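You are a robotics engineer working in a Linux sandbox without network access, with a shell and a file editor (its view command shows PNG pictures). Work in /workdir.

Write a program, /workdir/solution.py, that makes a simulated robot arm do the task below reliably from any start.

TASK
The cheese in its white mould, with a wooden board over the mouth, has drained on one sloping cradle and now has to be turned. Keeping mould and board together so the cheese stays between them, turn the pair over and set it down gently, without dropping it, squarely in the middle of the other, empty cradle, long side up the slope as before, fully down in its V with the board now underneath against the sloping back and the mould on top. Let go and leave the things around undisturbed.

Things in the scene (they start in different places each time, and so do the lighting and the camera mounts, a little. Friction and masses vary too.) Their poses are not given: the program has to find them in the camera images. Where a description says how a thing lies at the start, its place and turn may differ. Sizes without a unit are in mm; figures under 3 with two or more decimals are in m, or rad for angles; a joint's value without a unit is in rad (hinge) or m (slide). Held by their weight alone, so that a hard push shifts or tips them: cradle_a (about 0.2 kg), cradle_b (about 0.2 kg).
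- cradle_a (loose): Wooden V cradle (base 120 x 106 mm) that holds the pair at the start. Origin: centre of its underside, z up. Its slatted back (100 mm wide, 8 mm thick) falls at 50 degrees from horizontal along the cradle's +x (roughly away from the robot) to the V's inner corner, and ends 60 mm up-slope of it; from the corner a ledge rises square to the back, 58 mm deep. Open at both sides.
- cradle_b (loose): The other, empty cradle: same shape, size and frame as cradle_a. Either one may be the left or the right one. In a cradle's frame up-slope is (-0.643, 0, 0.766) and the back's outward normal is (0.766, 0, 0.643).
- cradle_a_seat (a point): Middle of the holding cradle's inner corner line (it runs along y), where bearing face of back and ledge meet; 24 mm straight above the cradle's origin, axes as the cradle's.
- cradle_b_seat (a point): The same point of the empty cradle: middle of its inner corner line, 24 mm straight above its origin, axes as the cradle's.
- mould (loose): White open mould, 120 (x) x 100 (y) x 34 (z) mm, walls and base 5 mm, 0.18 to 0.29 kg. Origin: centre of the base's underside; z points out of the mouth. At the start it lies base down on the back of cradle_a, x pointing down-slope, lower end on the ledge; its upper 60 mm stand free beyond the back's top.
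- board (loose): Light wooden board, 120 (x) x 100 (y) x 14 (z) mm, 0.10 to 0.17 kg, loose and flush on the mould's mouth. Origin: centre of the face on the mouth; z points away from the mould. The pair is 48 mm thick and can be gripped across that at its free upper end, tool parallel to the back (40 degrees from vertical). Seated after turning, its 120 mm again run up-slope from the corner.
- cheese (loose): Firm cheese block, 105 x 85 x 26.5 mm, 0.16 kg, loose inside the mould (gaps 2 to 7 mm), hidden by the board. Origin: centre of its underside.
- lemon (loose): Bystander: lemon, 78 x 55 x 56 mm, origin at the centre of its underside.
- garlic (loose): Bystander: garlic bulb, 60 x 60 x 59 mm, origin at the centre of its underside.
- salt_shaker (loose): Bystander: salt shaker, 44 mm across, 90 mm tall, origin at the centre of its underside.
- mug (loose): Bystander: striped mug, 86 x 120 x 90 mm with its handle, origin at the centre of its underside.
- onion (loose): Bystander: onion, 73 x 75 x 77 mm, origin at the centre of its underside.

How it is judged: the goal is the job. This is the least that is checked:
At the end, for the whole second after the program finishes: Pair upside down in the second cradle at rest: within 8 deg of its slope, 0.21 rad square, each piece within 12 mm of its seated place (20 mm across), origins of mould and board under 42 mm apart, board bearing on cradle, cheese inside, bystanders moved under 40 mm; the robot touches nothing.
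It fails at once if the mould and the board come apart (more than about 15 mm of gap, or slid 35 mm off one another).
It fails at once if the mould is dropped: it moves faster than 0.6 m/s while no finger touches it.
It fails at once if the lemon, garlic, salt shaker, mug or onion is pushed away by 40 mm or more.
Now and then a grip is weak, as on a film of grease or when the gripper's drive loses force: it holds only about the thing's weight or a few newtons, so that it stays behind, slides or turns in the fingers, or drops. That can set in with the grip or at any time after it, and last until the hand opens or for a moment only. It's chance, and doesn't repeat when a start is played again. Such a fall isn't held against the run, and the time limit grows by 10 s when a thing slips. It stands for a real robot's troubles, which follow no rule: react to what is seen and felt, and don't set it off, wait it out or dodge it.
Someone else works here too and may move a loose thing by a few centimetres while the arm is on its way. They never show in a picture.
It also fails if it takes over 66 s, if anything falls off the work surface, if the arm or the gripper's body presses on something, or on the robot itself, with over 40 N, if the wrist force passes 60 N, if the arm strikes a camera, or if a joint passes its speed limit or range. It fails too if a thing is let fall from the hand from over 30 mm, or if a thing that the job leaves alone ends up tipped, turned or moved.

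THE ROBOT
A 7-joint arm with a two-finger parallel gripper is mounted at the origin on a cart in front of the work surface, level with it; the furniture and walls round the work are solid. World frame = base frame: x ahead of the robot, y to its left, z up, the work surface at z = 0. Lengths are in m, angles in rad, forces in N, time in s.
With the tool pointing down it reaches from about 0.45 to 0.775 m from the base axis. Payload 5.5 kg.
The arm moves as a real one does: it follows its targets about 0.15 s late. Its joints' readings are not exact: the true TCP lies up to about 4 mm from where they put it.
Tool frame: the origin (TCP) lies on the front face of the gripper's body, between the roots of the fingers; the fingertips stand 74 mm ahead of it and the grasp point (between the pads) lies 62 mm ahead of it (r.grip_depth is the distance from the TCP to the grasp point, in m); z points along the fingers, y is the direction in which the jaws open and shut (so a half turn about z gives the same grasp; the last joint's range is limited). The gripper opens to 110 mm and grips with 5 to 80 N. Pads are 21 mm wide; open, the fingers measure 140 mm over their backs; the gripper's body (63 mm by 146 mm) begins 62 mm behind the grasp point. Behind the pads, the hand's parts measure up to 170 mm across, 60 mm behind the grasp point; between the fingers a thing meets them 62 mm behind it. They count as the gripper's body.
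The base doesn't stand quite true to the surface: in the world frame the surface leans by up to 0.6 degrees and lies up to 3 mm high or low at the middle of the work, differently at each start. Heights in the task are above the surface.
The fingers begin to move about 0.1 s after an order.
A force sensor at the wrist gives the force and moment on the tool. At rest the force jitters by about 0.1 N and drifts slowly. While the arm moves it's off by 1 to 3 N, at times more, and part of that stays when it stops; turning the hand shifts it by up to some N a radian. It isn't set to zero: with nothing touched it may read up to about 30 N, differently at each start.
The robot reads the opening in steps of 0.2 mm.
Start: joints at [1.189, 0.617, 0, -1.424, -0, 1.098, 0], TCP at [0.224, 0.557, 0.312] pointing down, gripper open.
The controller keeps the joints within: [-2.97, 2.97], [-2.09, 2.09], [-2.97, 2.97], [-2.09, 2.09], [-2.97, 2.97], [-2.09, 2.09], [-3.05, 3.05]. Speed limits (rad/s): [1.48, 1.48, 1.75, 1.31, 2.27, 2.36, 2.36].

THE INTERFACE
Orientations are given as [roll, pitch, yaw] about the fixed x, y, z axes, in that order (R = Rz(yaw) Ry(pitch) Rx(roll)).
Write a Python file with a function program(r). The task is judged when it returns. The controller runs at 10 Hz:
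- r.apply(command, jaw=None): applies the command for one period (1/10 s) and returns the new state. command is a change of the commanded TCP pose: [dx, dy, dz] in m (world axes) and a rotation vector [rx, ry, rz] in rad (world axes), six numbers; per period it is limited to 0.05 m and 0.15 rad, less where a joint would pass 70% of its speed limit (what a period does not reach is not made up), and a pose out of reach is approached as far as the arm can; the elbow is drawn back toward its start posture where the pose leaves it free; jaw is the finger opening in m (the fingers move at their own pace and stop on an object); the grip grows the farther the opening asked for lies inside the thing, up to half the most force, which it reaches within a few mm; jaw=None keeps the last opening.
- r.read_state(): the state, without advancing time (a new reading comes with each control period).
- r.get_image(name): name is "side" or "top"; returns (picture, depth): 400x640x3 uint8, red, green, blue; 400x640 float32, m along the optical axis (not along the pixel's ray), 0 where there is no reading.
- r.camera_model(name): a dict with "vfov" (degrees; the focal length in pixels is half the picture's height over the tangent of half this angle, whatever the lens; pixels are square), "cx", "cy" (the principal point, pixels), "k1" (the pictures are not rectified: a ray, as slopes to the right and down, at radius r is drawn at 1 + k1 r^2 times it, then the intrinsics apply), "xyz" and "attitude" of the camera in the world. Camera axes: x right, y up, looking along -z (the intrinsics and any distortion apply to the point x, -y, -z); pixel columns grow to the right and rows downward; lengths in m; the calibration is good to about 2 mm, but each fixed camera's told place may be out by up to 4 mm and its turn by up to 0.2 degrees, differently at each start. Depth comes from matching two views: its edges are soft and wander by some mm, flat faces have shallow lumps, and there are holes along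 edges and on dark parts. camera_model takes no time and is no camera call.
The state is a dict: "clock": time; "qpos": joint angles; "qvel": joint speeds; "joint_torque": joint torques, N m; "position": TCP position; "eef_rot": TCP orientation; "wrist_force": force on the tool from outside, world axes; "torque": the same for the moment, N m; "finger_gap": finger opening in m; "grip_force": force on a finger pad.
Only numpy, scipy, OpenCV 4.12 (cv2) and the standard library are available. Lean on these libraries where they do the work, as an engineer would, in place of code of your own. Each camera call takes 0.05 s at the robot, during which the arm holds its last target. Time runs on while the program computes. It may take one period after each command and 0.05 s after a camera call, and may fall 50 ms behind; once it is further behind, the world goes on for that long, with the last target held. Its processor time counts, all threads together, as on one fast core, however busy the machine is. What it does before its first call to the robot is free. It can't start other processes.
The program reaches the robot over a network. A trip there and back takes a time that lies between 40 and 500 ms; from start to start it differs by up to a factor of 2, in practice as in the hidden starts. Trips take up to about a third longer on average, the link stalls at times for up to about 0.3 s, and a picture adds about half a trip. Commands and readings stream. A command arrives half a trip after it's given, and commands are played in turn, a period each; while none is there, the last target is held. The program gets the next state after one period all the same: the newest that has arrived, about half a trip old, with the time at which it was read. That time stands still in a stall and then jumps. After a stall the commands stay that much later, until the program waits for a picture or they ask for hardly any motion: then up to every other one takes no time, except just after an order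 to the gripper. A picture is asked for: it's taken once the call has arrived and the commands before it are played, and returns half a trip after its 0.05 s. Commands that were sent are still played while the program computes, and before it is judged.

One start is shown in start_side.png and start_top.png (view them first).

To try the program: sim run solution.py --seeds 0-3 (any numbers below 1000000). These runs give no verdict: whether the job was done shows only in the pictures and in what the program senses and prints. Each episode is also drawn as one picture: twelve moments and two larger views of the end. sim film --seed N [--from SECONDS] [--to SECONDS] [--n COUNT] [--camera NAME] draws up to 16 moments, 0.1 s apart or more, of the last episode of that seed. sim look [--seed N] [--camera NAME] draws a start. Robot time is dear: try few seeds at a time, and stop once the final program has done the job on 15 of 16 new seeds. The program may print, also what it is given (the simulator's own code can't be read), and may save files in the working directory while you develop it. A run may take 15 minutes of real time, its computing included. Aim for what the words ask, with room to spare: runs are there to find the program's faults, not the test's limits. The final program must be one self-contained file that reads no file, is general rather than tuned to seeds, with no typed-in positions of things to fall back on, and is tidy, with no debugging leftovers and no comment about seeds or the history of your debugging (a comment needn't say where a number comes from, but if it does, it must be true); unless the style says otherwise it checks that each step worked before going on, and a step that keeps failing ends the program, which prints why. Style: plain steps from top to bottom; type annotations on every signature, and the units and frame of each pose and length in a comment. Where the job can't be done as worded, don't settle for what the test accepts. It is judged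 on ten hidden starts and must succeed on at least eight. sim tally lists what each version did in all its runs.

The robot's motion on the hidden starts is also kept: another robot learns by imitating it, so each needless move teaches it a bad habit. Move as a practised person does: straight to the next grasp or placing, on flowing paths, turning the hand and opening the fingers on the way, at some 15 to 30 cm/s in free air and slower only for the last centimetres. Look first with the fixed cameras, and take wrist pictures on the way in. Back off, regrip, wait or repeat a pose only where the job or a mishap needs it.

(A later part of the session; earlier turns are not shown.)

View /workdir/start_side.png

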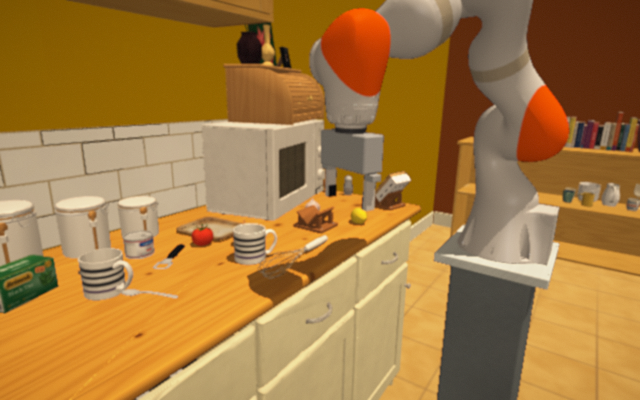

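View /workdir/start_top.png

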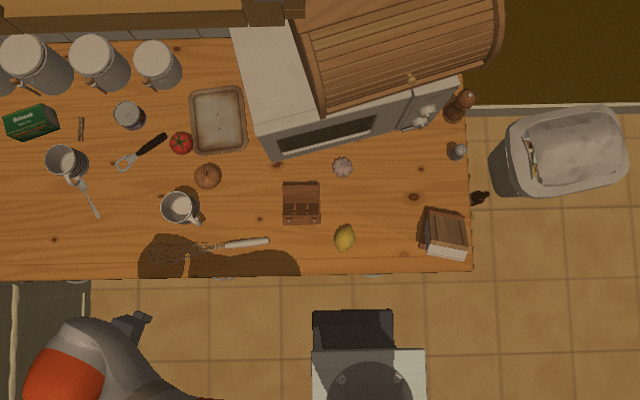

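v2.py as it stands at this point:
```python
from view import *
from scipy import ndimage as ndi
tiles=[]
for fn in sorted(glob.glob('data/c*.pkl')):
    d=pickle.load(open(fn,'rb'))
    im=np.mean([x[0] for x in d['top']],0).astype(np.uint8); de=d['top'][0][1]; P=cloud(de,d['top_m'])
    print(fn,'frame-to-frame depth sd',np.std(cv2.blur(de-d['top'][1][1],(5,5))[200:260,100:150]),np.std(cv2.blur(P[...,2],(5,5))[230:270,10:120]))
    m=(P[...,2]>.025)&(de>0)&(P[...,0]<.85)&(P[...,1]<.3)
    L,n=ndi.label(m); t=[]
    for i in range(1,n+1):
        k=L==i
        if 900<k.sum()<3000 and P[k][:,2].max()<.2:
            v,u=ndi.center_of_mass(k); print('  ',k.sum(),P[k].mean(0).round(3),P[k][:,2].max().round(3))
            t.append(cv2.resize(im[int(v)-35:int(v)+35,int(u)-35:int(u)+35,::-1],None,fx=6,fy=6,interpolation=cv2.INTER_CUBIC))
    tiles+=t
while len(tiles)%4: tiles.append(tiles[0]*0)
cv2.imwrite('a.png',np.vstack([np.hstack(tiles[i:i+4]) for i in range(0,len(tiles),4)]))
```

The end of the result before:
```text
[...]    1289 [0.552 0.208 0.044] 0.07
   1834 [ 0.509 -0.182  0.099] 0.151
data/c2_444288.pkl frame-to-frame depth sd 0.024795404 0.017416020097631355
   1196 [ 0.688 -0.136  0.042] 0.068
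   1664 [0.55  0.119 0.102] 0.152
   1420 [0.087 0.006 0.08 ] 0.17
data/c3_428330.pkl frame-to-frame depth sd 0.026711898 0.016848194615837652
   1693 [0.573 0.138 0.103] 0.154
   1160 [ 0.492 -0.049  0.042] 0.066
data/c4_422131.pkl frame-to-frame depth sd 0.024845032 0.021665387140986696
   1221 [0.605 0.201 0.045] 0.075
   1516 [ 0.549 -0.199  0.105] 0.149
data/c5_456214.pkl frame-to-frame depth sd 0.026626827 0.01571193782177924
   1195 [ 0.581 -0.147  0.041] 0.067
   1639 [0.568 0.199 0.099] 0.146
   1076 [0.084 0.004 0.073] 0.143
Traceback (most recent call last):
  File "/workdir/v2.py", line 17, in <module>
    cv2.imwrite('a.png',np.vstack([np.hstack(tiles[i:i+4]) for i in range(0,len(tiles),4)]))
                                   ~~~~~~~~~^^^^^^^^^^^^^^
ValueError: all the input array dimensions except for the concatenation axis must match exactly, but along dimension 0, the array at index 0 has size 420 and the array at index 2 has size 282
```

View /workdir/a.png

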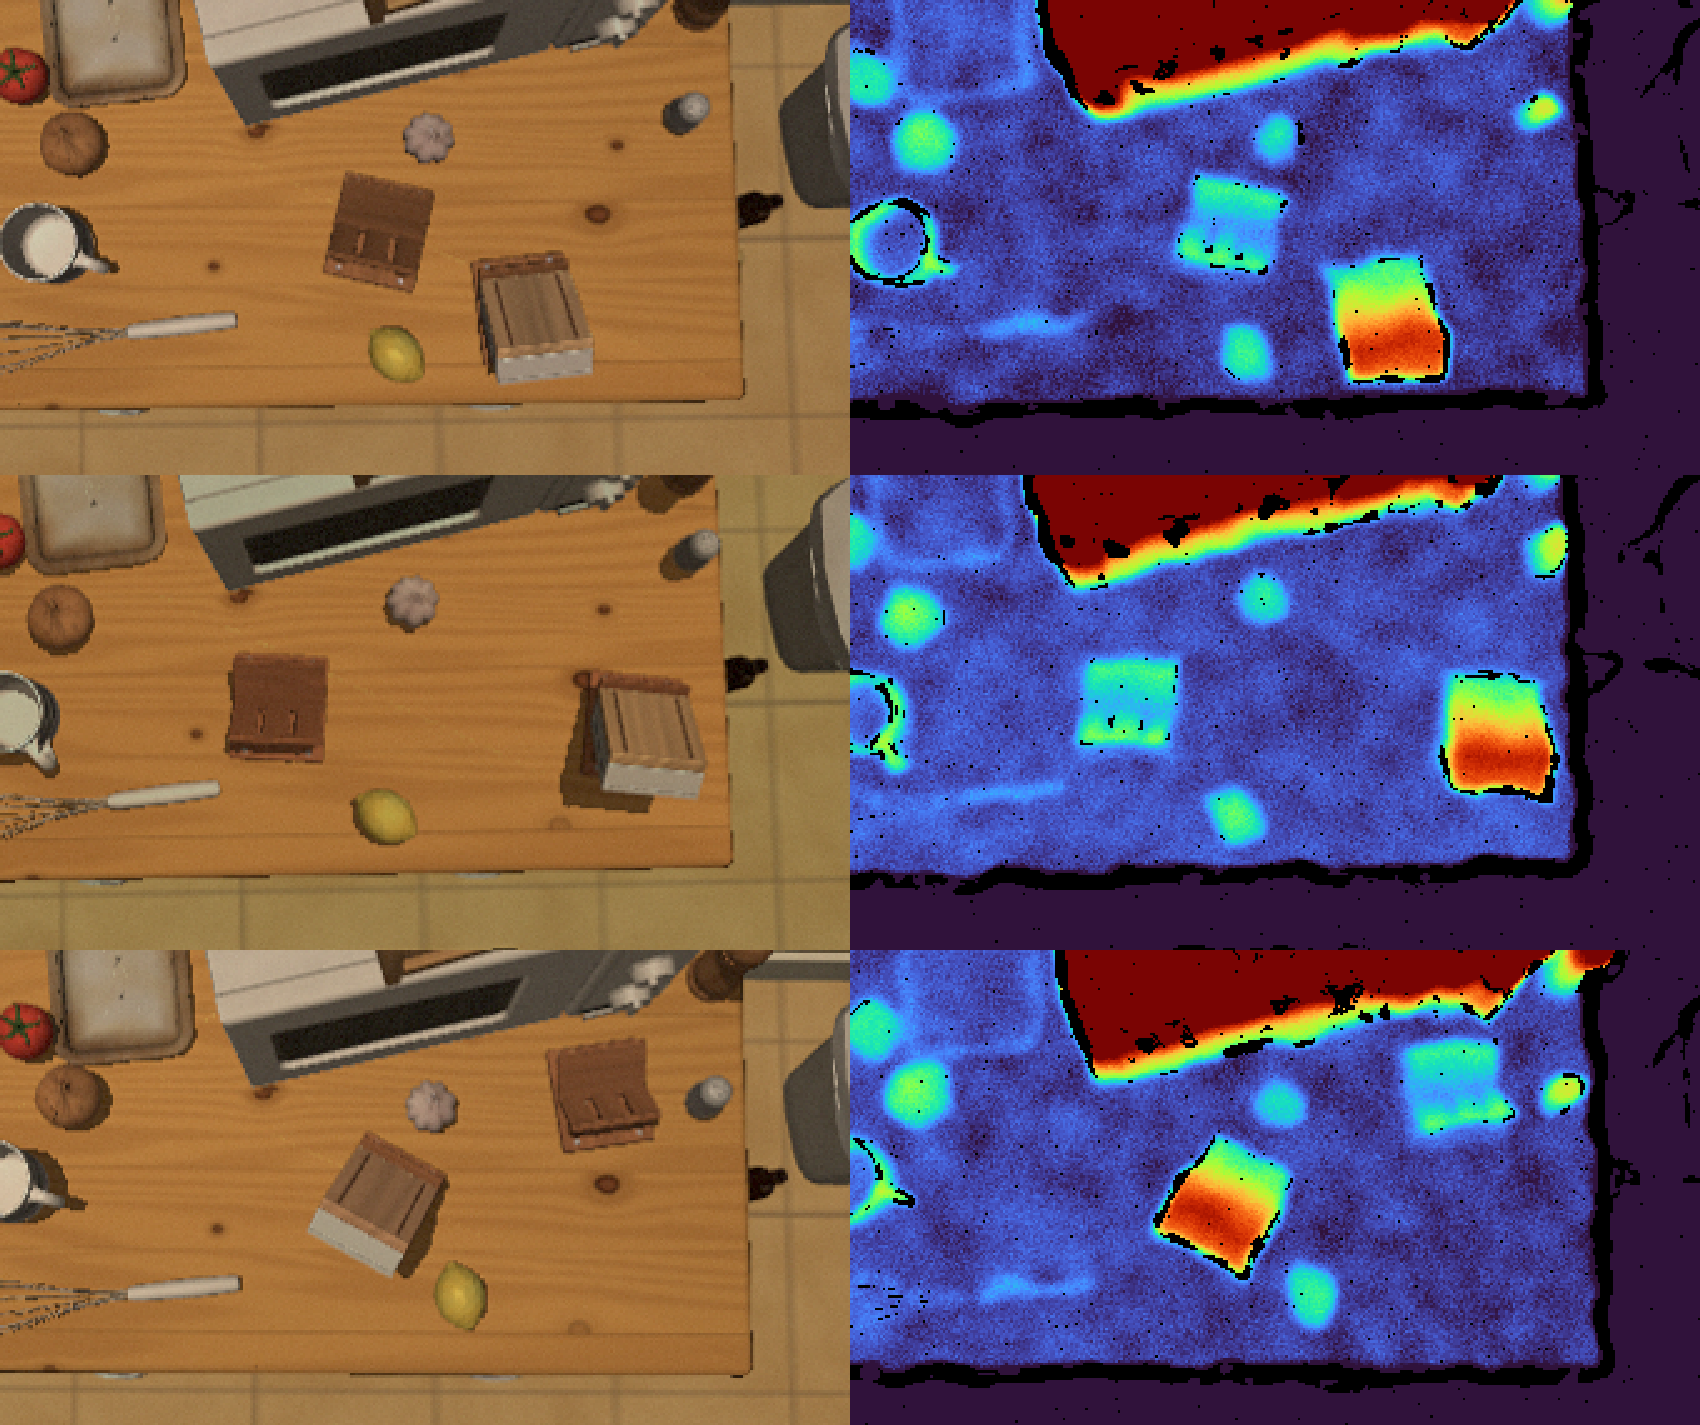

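```bash
cd /workdir; sed -i 's/(P\[...,0\]<.85)/(P[...,0]<.85)\&(P[...,0]>.3)/' v2.py; python3 v2.py >/dev/null
```

View /workdir/a.png

View /workdir/pics/look_1.png

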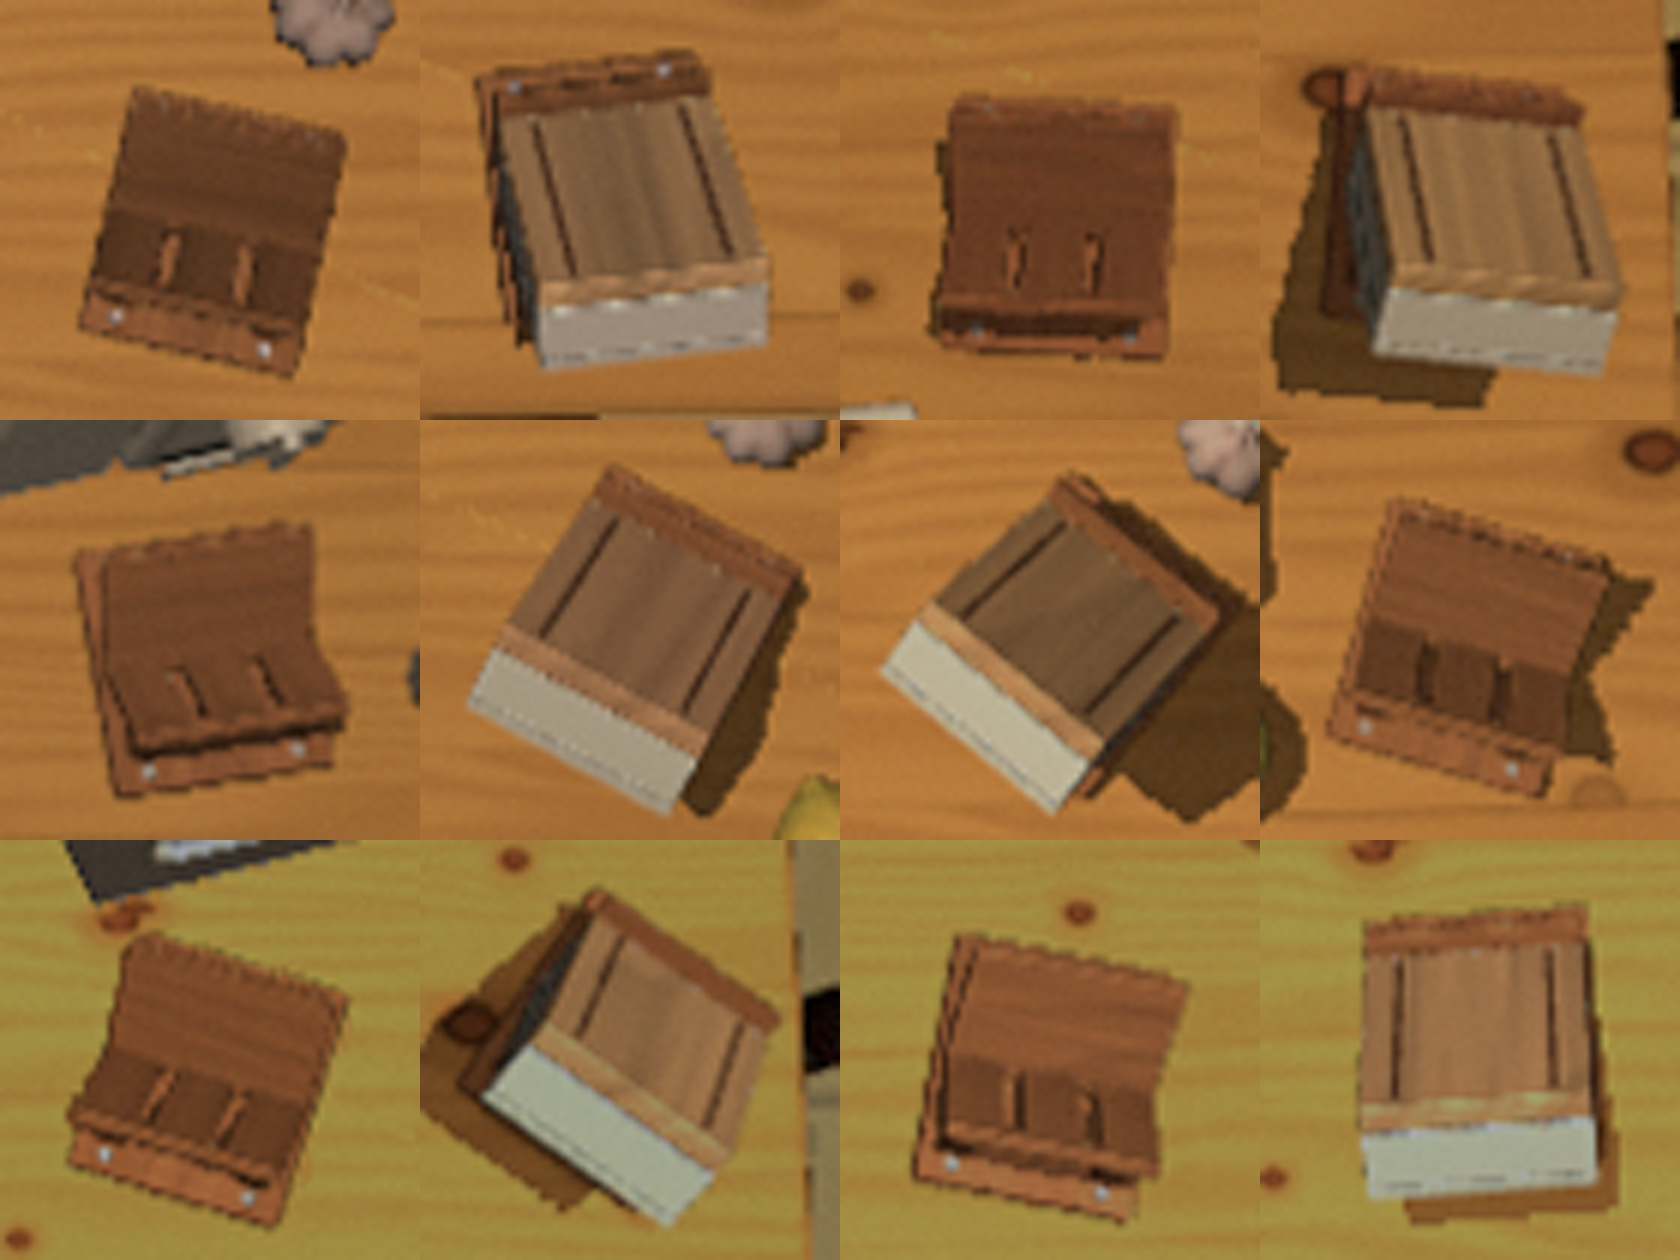

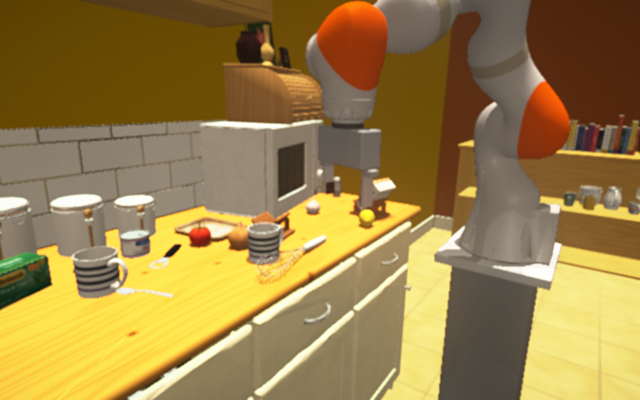

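```bash
cd /workdir; cat > kin.py <<'E'
import numpy as np, pickle
from scipy.spatial.transform import Rotation as Rot
def program(r):
    s=r.read_state(); p=s['position'].copy(); R=Rot.from_euler('xyz',s['eef_rot']); log=[]
    def go(p1,rv,n):
        nonlocal p,R
        p0,R0=p,R
        for i in range(1,n+1):
            t=i/n; k=t*t*(3-2*t)
            pn=p0+(np.array(p1)-p0)*k; Rn=Rot.from_rotvec(np.array(rv)*k)*R0
            s=r.apply(np.r_[pn-p,(Rn*R.inv()).as_rotvec()]); p,R=pn,Rn; log.append((p,R.as_matrix(),s))
    u=np.array([-.643,0,.766]); n=np.array([.766,0,.643]); y=np.array([0,1.,0])
    ph=np.radians(50); z=-(u*np.cos(ph)+y*np.sin(ph))
    c=[np.column_stack([np.cross(sg*n,z),sg*n,z]) for sg in (1,-1)]
    rv=min([(Rot.from_matrix(m)*R.inv()).as_rotvec() for m in c],key=np.linalg.norm)
    go([.48,.2,.25],rv,30); go(p,[0,0,0],8)
    go([.5,-.2,.25],-u*np.pi,50); go(p,[0,0,0],10)
    pickle.dump(log,open('/workdir/data/kin.pkl','wb'))
E
python3 - <<'E'
import numpy as np
from scipy.spatial.transform import Rotation as Rot
u=np.array([-.643,0,.766]); y=np.array([0,1.,0]);ph=np.radians(50)
print(Rot.from_rotvec(-u*np.pi/2).apply(u*np.cos(ph)+y*np.sin(ph)))
E
```

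```text
[ 1.73417466e-01 -1.23331908e-04  9.84891399e-01]
```

```bash
cd /workdir; cat > arm.py <<'E'
import numpy as np
from scipy.spatial.transform import Rotation as Rot
Q0=np.array([1.189,.6173,0,-1.4244,0,1.0983,0])
AX=np.array([[0,0,1],[0,1,0],[0,0,1],[0,-1,0],[0,0,1],[0,1,0],[0,0,1.]])
def fk(q,L=(.36,0,.42,0,.4,0,.2097)):
    R=np.eye(3);p=np.zeros(3);ax=[];o=[]
    for i in range(7):
        ax.append(R@AX[i]);o.append(p.copy())
        R=R@Rot.from_rotvec(AX[i]*q[i]).as_matrix()
        p=p+R[:,2]*[L[0],L[2],0,L[4],0,L[6],0][i]
    ax=np.array(ax);o=np.array(o)
    J=np.vstack([np.cross(ax,p-o).T,ax.T])
    return p,R,J
def ik(q,p,R,W=np.array([0,0,1.,0,0,0,0]),n=5,g=.5):
    for _ in range(n):
        pc,Rc,J=fk(q); e=np.r_[p-pc,Rot.from_matrix(R@Rc.T).as_rotvec()]
        Ji=J.T@np.linalg.inv(J@J.T+1e-5*np.eye(6))
        q=q+Ji@e+g*(np.eye(7)-Ji@J)@(W*(Q0-q))
    return q
if __name__=='__main__':
    p,R,J=fk(Q0);print(p,Rot.from_matrix(R).as_euler('xyz'))
    u=np.array([-.643,0,.766]); n=np.array([.766,0,.643]); y=np.array([0,1.,0])
    ph=np.radians(50); z=-(u*np.cos(ph)+y*np.sin(ph))
    for sg in (1,-1):
      for W in (np.array([0,0,1.,0,0,0,0]),np.ones(7)):
        R1=np.column_stack([np.cross(sg*n,z),sg*n,z]); rv=Rot.from_matrix(R1@R.T).as_rotvec(); q=Q0
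        for k in np.linspace(0,1,30): q=ik(q,p+k*(np.array([.48,.2,.25])-p),Rot.from_rotvec(k*rv).as_matrix()@R,W)
        print(sg,np.linalg.norm(rv),q.round(2))
        for i,k in enumerate(np.linspace(0,1,41)):
            q=ik(q,np.array([.48+.02*k,.2-.4*k,.25]),Rot.from_rotvec(-k*u*np.pi).as_matrix()@R1,W)
            if i%10==0: print('   ',q.round(2))
E
python3 arm.py
```

```text
[0.2235187  0.55671309 0.31131015] [-3.14159265e+00  1.59265359e-03 -1.95259265e+00]
1 3.101702417171324 [ 0.75  0.75 -0.01 -1.72 -1.06  1.31  3.3 ]
    [ 0.74  0.75 -0.   -1.72 -1.06  1.31  3.3 ]
    [ 0.41  0.61  0.   -1.72 -0.58  1.13  3.32]
    [-0.    0.56  0.   -1.72 -0.    1.04  3.14]
    [-0.41  0.63  0.   -1.69  0.58  1.14  2.97]
    [-0.72  0.77  0.   -1.68  1.07  1.31  3.01]
1 3.101702417171324 [ 1.56  1.42 -1.41 -1.72  0.38  0.94  2.23]
    [ 1.56  1.42 -1.41 -1.72  0.38  0.93  2.23]
    [ 1.21  1.09 -1.29 -1.72  0.51  1.11  2.44]
    [ 0.71  0.83 -1.05 -1.72  0.7   1.23  2.58]
    [ 0.13  0.77 -0.77 -1.69  1.    1.42  2.69]
    [-0.37  0.84 -0.49 -1.68  1.32  1.56  2.91]
-1 1.057936177661179 [ 0.75  0.75 -0.01 -1.72 -1.06  1.31  0.16]
    [ 0.74  0.75 -0.   -1.72 -1.06  1.31  0.16]
    [ 0.41  0.61  0.   -1.72 -0.58  1.13  0.18]
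    [-0.    0.56  0.   -1.72 -0.    1.04  0.  ]
    [-0.41  0.63  0.   -1.69  0.58  1.14 -0.17]
    [-0.72  0.77  0.   -1.68  1.07  1.31 -0.13]
-1 1.057936177661179 [ 1.12  0.82 -0.52 -1.72 -0.76  1.08 -0.03]
    [ 1.12  0.82 -0.52 -1.72 -0.75  1.08 -0.03]
    [ 0.76  0.66 -0.47 -1.72 -0.29  1.04 -0.04]
    [ 0.3   0.59 -0.4  -1.72  0.24  1.06 -0.2 ]
    [-0.14  0.66 -0.37 -1.69  0.77  1.25 -0.31]
    [-0.49  0.8  -0.32 -1.68  1.23  1.47 -0.2 ]
```

```bash
cd /workdir; python3 - <<'E'
s=open('kin.py').read()
s=s.replace("go([.48,.2,.25],rv,30); go(p,[0,0,0],8)","go([.45,.25,.22],rv,25); go(p,[0,0,0],8); im=[r.get_image('top')]")
s=s.replace("go([.5,-.2,.25],-u*np.pi,50); go(p,[0,0,0],10)","go([.47,-.2,.25],-u*np.pi,35); go(p,[0,0,0],10); im+=[r.get_image('top')]")
s=s.replace("pickle.dump(log,","pickle.dump((log,im),")
open('kin.py','w').write(s)
E
sim run kin.py --seeds 5; python3 - <<'E'
import pickle,cv2
from arm import *
np.set_printoptions(suppress=True,linewidth=200,precision=3)
log,im=pickle.load(open('data/kin.pkl','rb'))
for i,(p,R,s) in enumerate(log):
    if i%2==0: print(i,round(s['clock'],2),s['qpos'],((fk(s['qpos'])[0]-s['position'])*1e3).round(1),((p-s['position'])*1e3).round(1),Rot.from_matrix(R@Rot.from_euler('xyz',s['eef_rot']).as_matrix().T).magnitude().round(3),s['wrist_force'].round(1))
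cv2.imwrite('a.png',cv2.resize(np.vstack([i[0] for i in im])[...,::-1],None,fx=2,fy=2))
E
```

View /workdir/a.png

```text
seed 5: ran (10.04 s)
  peaks (forces smoothed over 0.04 s; joint_speed as a share of its limit): {'wrist_N': 1.15, 'joint_speed': 0.66}
seed 5 drawn, picture: /workdir/pics/film_7_5.png
1 run
Traceback (most recent call last):
  File "<stdin>", line 6, in <module>
AttributeError: 'float' object has no attribute 'round'
```

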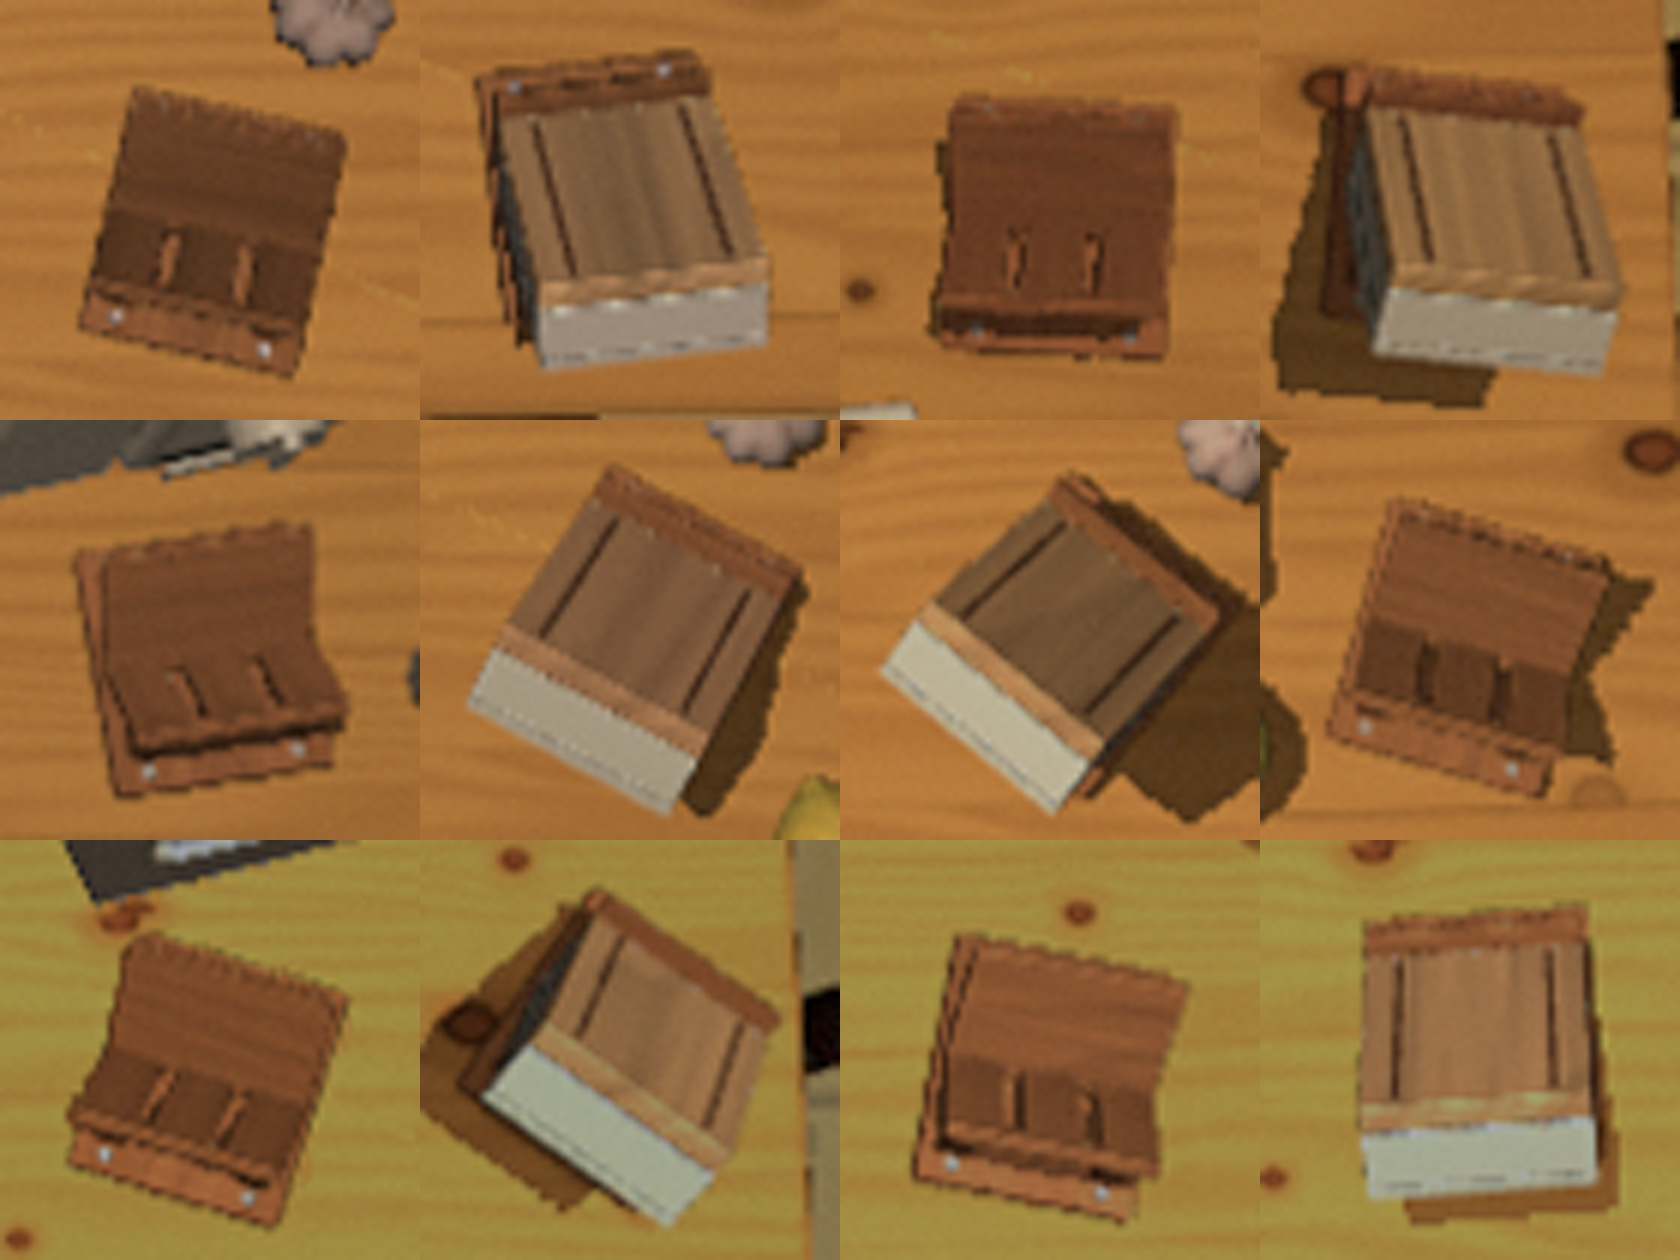

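```bash
cd /workdir; python3 - <<'E'
import pickle,cv2
from arm import *
np.set_printoptions(suppress=True,linewidth=200,precision=3)
log,im=pickle.load(open('data/kin.pkl','rb'))
for i,(p,R,s) in enumerate(log):
    if i%2==0: print(i,round(s['clock'],2),s['qpos'],((fk(s['qpos'])[0]-s['position'])*1e3).round(1),((p-s['position'])*1e3).round(1),round(Rot.from_matrix(R@Rot.from_euler('xyz',s['eef_rot']).as_matrix().T).magnitude(),3),s['wrist_force'].round(1))
cv2.imwrite('a.png',cv2.resize(np.vstack([i[0] for i in im])[...,::-1],None,fx=2,fy=2))
E
```

View /workdir/a.png

View /workdir/pics/film_7_5.png

```text
0 0.0 [ 1.189  0.617  0.    -1.424  0.     1.098 -0.   ] [ 0.   0.  -0.2] [ 1.1 -1.4 -0.4] 0.005 [  2.3 -12.1  -2.4]
2 0.12 [ 1.189  0.617  0.    -1.424  0.     1.098  0.   ] [ 0.   0.  -0.2] [  9.  -12.2  -3.6] 0.042 [  2.4 -12.   -2.5]
4 0.38 [ 1.189  0.617 -0.002 -1.426 -0.004  1.101 -0.   ] [ 0.  -0.  -0.2] [ 22.2 -30.1  -9. ] 0.104 [  2.3 -11.4  -1.7]
6 0.57 [ 1.189  0.617 -0.007 -1.43  -0.012  1.106 -0.001] [ 0.  -0.  -0.2] [ 39.  -52.8 -15.8] 0.182 [  1.5 -11.4  -2.3]
8 0.78 [ 1.189  0.617 -0.024 -1.442 -0.04   1.123 -0.005] [ 0.  -0.  -0.2] [ 53.  -71.8 -21.3] 0.248 [  1.7 -11.3  -3.1]
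10 0.97 [ 1.189  0.619 -0.05  -1.461 -0.083  1.145 -0.01 ] [ 0.  -0.  -0.2] [ 64.3 -87.2 -25.9] 0.301 [  0.6 -10.6  -1.5]
12 1.17 [ 1.189  0.625 -0.086 -1.487 -0.145  1.172 -0.017] [ 0.  -0.  -0.2] [ 70.6 -95.8 -28.3] 0.33 [  1.6 -11.1  -1.1]
14 1.37 [ 1.189  0.637 -0.13  -1.518 -0.22   1.194 -0.024] [ 0.  -0.1 -0.2] [ 73.  -99.3 -29.3] 0.342 [  2.6 -11.5  -3.5]
16 1.56 [ 1.188  0.656 -0.177 -1.551 -0.3    1.207 -0.028] [ 0.  -0.1 -0.2] [ 72.8 -99.  -29.1] 0.341 [  3.1 -11.   -4.4]
18 1.77 [ 1.188  0.686 -0.232 -1.585 -0.391  1.211 -0.027] [ 0.1 -0.1 -0.2] [ 66.5 -90.5 -26.6] 0.312 [  1.7 -12.1  -2. ]
20 1.93 [ 1.186  0.717 -0.277 -1.611 -0.463  1.208 -0.022] [ 0.1 -0.1 -0.2] [ 61.9 -84.2 -24.7] 0.29 [  2.  -10.6  -4. ]
22 2.12 [ 1.183  0.756 -0.325 -1.634 -0.537  1.198 -0.012] [ 0.1 -0.1 -0.1] [ 50.6 -68.9 -20.2] 0.238 [  2.4 -11.3  -4. ]
24 2.35 [ 1.177  0.808 -0.38  -1.656 -0.617  1.182  0.007] [ 0.1 -0.1 -0.1] [ 29.9 -40.7 -11.9] 0.14 [  0.4 -10.9  -4.3]
26 2.57 [ 1.172  0.85  -0.42  -1.667 -0.672  1.168  0.024] [ 0.1 -0.1 -0.1] [ 12.5 -17.1  -5. ] 0.059 [  3.1 -12.3  -4.6]
28 2.77 [ 1.169  0.876 -0.443 -1.672 -0.701  1.159  0.035] [ 0.1 -0.2 -0.1] [ 3.  -4.1 -1.2] 0.014 [  2.5 -12.   -5.1]
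30 2.98 [ 1.168  0.884 -0.451 -1.674 -0.709  1.156  0.038] [ 0.1 -0.2 -0.1] [ 0.2 -0.3 -0.1] 0.001 [  2.3 -11.1  -4.5]
32 3.16 [ 1.169  0.885 -0.453 -1.674 -0.709  1.155  0.037] [ 0.1 -0.2 -0.1] [ 0. -0. -0.] 0.0 [  1.9 -11.1  -4.6]
34 3.81 [ 1.171  0.885 -0.455 -1.674 -0.707  1.154  0.036] [ 0.1 -0.2 -0.1] [ 0.2 -4.2  0.3] 0.03 [  1.6 -10.8  -4.8]
36 4.02 [ 1.17   0.885 -0.455 -1.674 -0.706  1.154  0.037] [ 0.1 -0.2 -0.1] [  0.7 -16.1   1.1] 0.112 [  2.  -10.6  -4.8]
38 4.22 [ 1.162  0.879 -0.455 -1.676 -0.693  1.151  0.04 ] [ 0.1 -0.2 -0.1] [  1.4 -31.4   2.1] 0.219 [  1.9 -10.3  -4.8]
40 4.45 [ 1.13   0.856 -0.453 -1.685 -0.65   1.14   0.051] [ 0.1 -0.2 -0.1] [  2. -44.   3.] 0.307 [ 2.3 -8.9 -3.7]
42 4.62 [ 1.087  0.826 -0.448 -1.697 -0.595  1.124  0.064] [ 0.1 -0.1 -0.1] [  2.5 -57.8   4. ] 0.404 [ 3.4 -9.3 -4.5]
44 4.85 [ 1.005  0.775 -0.439 -1.718 -0.501  1.094  0.077] [ 0.  -0.1 -0.1] [  2.8 -64.1   4.5] 0.449 [ 0.7 -8.9 -4.7]
46 5.04 [ 0.91   0.722 -0.426 -1.741 -0.401  1.062  0.079] [ 0.  -0.1 -0.2] [  3.2 -72.3   5.1] 0.507 [ 3.8 -8.8 -4.6]
48 5.22 [ 0.795  0.67  -0.406 -1.765 -0.289  1.028  0.066] [-0.  -0.1 -0.2] [  3.6 -80.2   5.7] 0.562 [  3.5 -11.   -2.8]
50 5.38 [ 0.676  0.626 -0.384 -1.785 -0.178  1.001  0.038] [-0.  -0.1 -0.2] [  4.2 -90.9   6.6] 0.636 [  3.9 -10.   -4.3]
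52 5.61 [ 0.483  0.576 -0.342 -1.807  0.     0.977 -0.026] [-0.  -0.  -0.2] [  4.1 -87.9   6.4] 0.616 [  4.9 -12.2  -3.6]
54 5.83 [ 0.285  0.55  -0.296 -1.819  0.18   0.98  -0.104] [-0.  -0.  -0.2] [  4.1 -86.2   6.3] 0.602 [  4.1 -13.2   0.1]
56 6.04 [ 0.074  0.547 -0.249 -1.82   0.373  1.014 -0.187] [-0.   0.  -0.2] [  3.9 -79.7   5.9] 0.556 [  6.  -14.4  -2.6]
58 6.22 [-0.095  0.562 -0.213 -1.813  0.526  1.065 -0.241] [-0.   0.1 -0.2] [  3.7 -77.1   5.6] 0.537 [  3.7 -13.9  -2.6]
60 6.44 [-0.272  0.594 -0.175 -1.799  0.683  1.136 -0.274] [-0.   0.1 -0.2] [  3.  -66.2   4.8] 0.46 [  5.  -14.2  -3.5]
62 6.63 [-0.407  0.629 -0.141 -1.785  0.797  1.196 -0.277] [ 0.   0.1 -0.2] [  2.6 -57.5   4.2] 0.399 [  4.6 -15.1  -2.8]
64 6.85 [-0.532  0.667 -0.103 -1.77   0.899  1.251 -0.258] [ 0.   0.1 -0.1] [  1.9 -43.3   3.1] 0.301 [  4.6 -15.   -4.7]
66 7.05 [-0.626  0.698 -0.067 -1.76   0.971  1.286 -0.23 ] [ 0.1  0.1 -0.1] [  1.2 -28.6   2.1] 0.199 [  3.5 -15.8  -3.2]
68 7.25 [-0.699  0.721 -0.032 -1.753  1.02   1.304 -0.202] [ 0.1  0.2 -0.1] [  0.5 -12.7   1. ] 0.089 [  3.1 -17.1  -2.7]
70 7.44 [-0.748  0.734  0.001 -1.75   1.042  1.307 -0.181] [ 0.1  0.2 -0.1] [ 0.2 -3.1  0.3] 0.022 [  2.7 -16.6  -3.3]
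72 7.65 [-0.779  0.739  0.034 -1.749  1.038  1.298 -0.168] [ 0.1  0.2 -0.1] [ 0.  -0.2  0.1] 0.002 [  2.9 -15.9  -3.9]
74 7.84 [-0.8    0.74   0.061 -1.749  1.025  1.285 -0.16 ] [ 0.1  0.2 -0.1] [ 0. -0.  0.] 0.0 [  2.8 -16.   -4. ]
76 8.04 [-0.82   0.741  0.088 -1.749  1.012  1.273 -0.152] [ 0.1  0.2 -0.1] [ 0. -0.  0.] 0.0 [  2.8 -15.8  -3.8]
```

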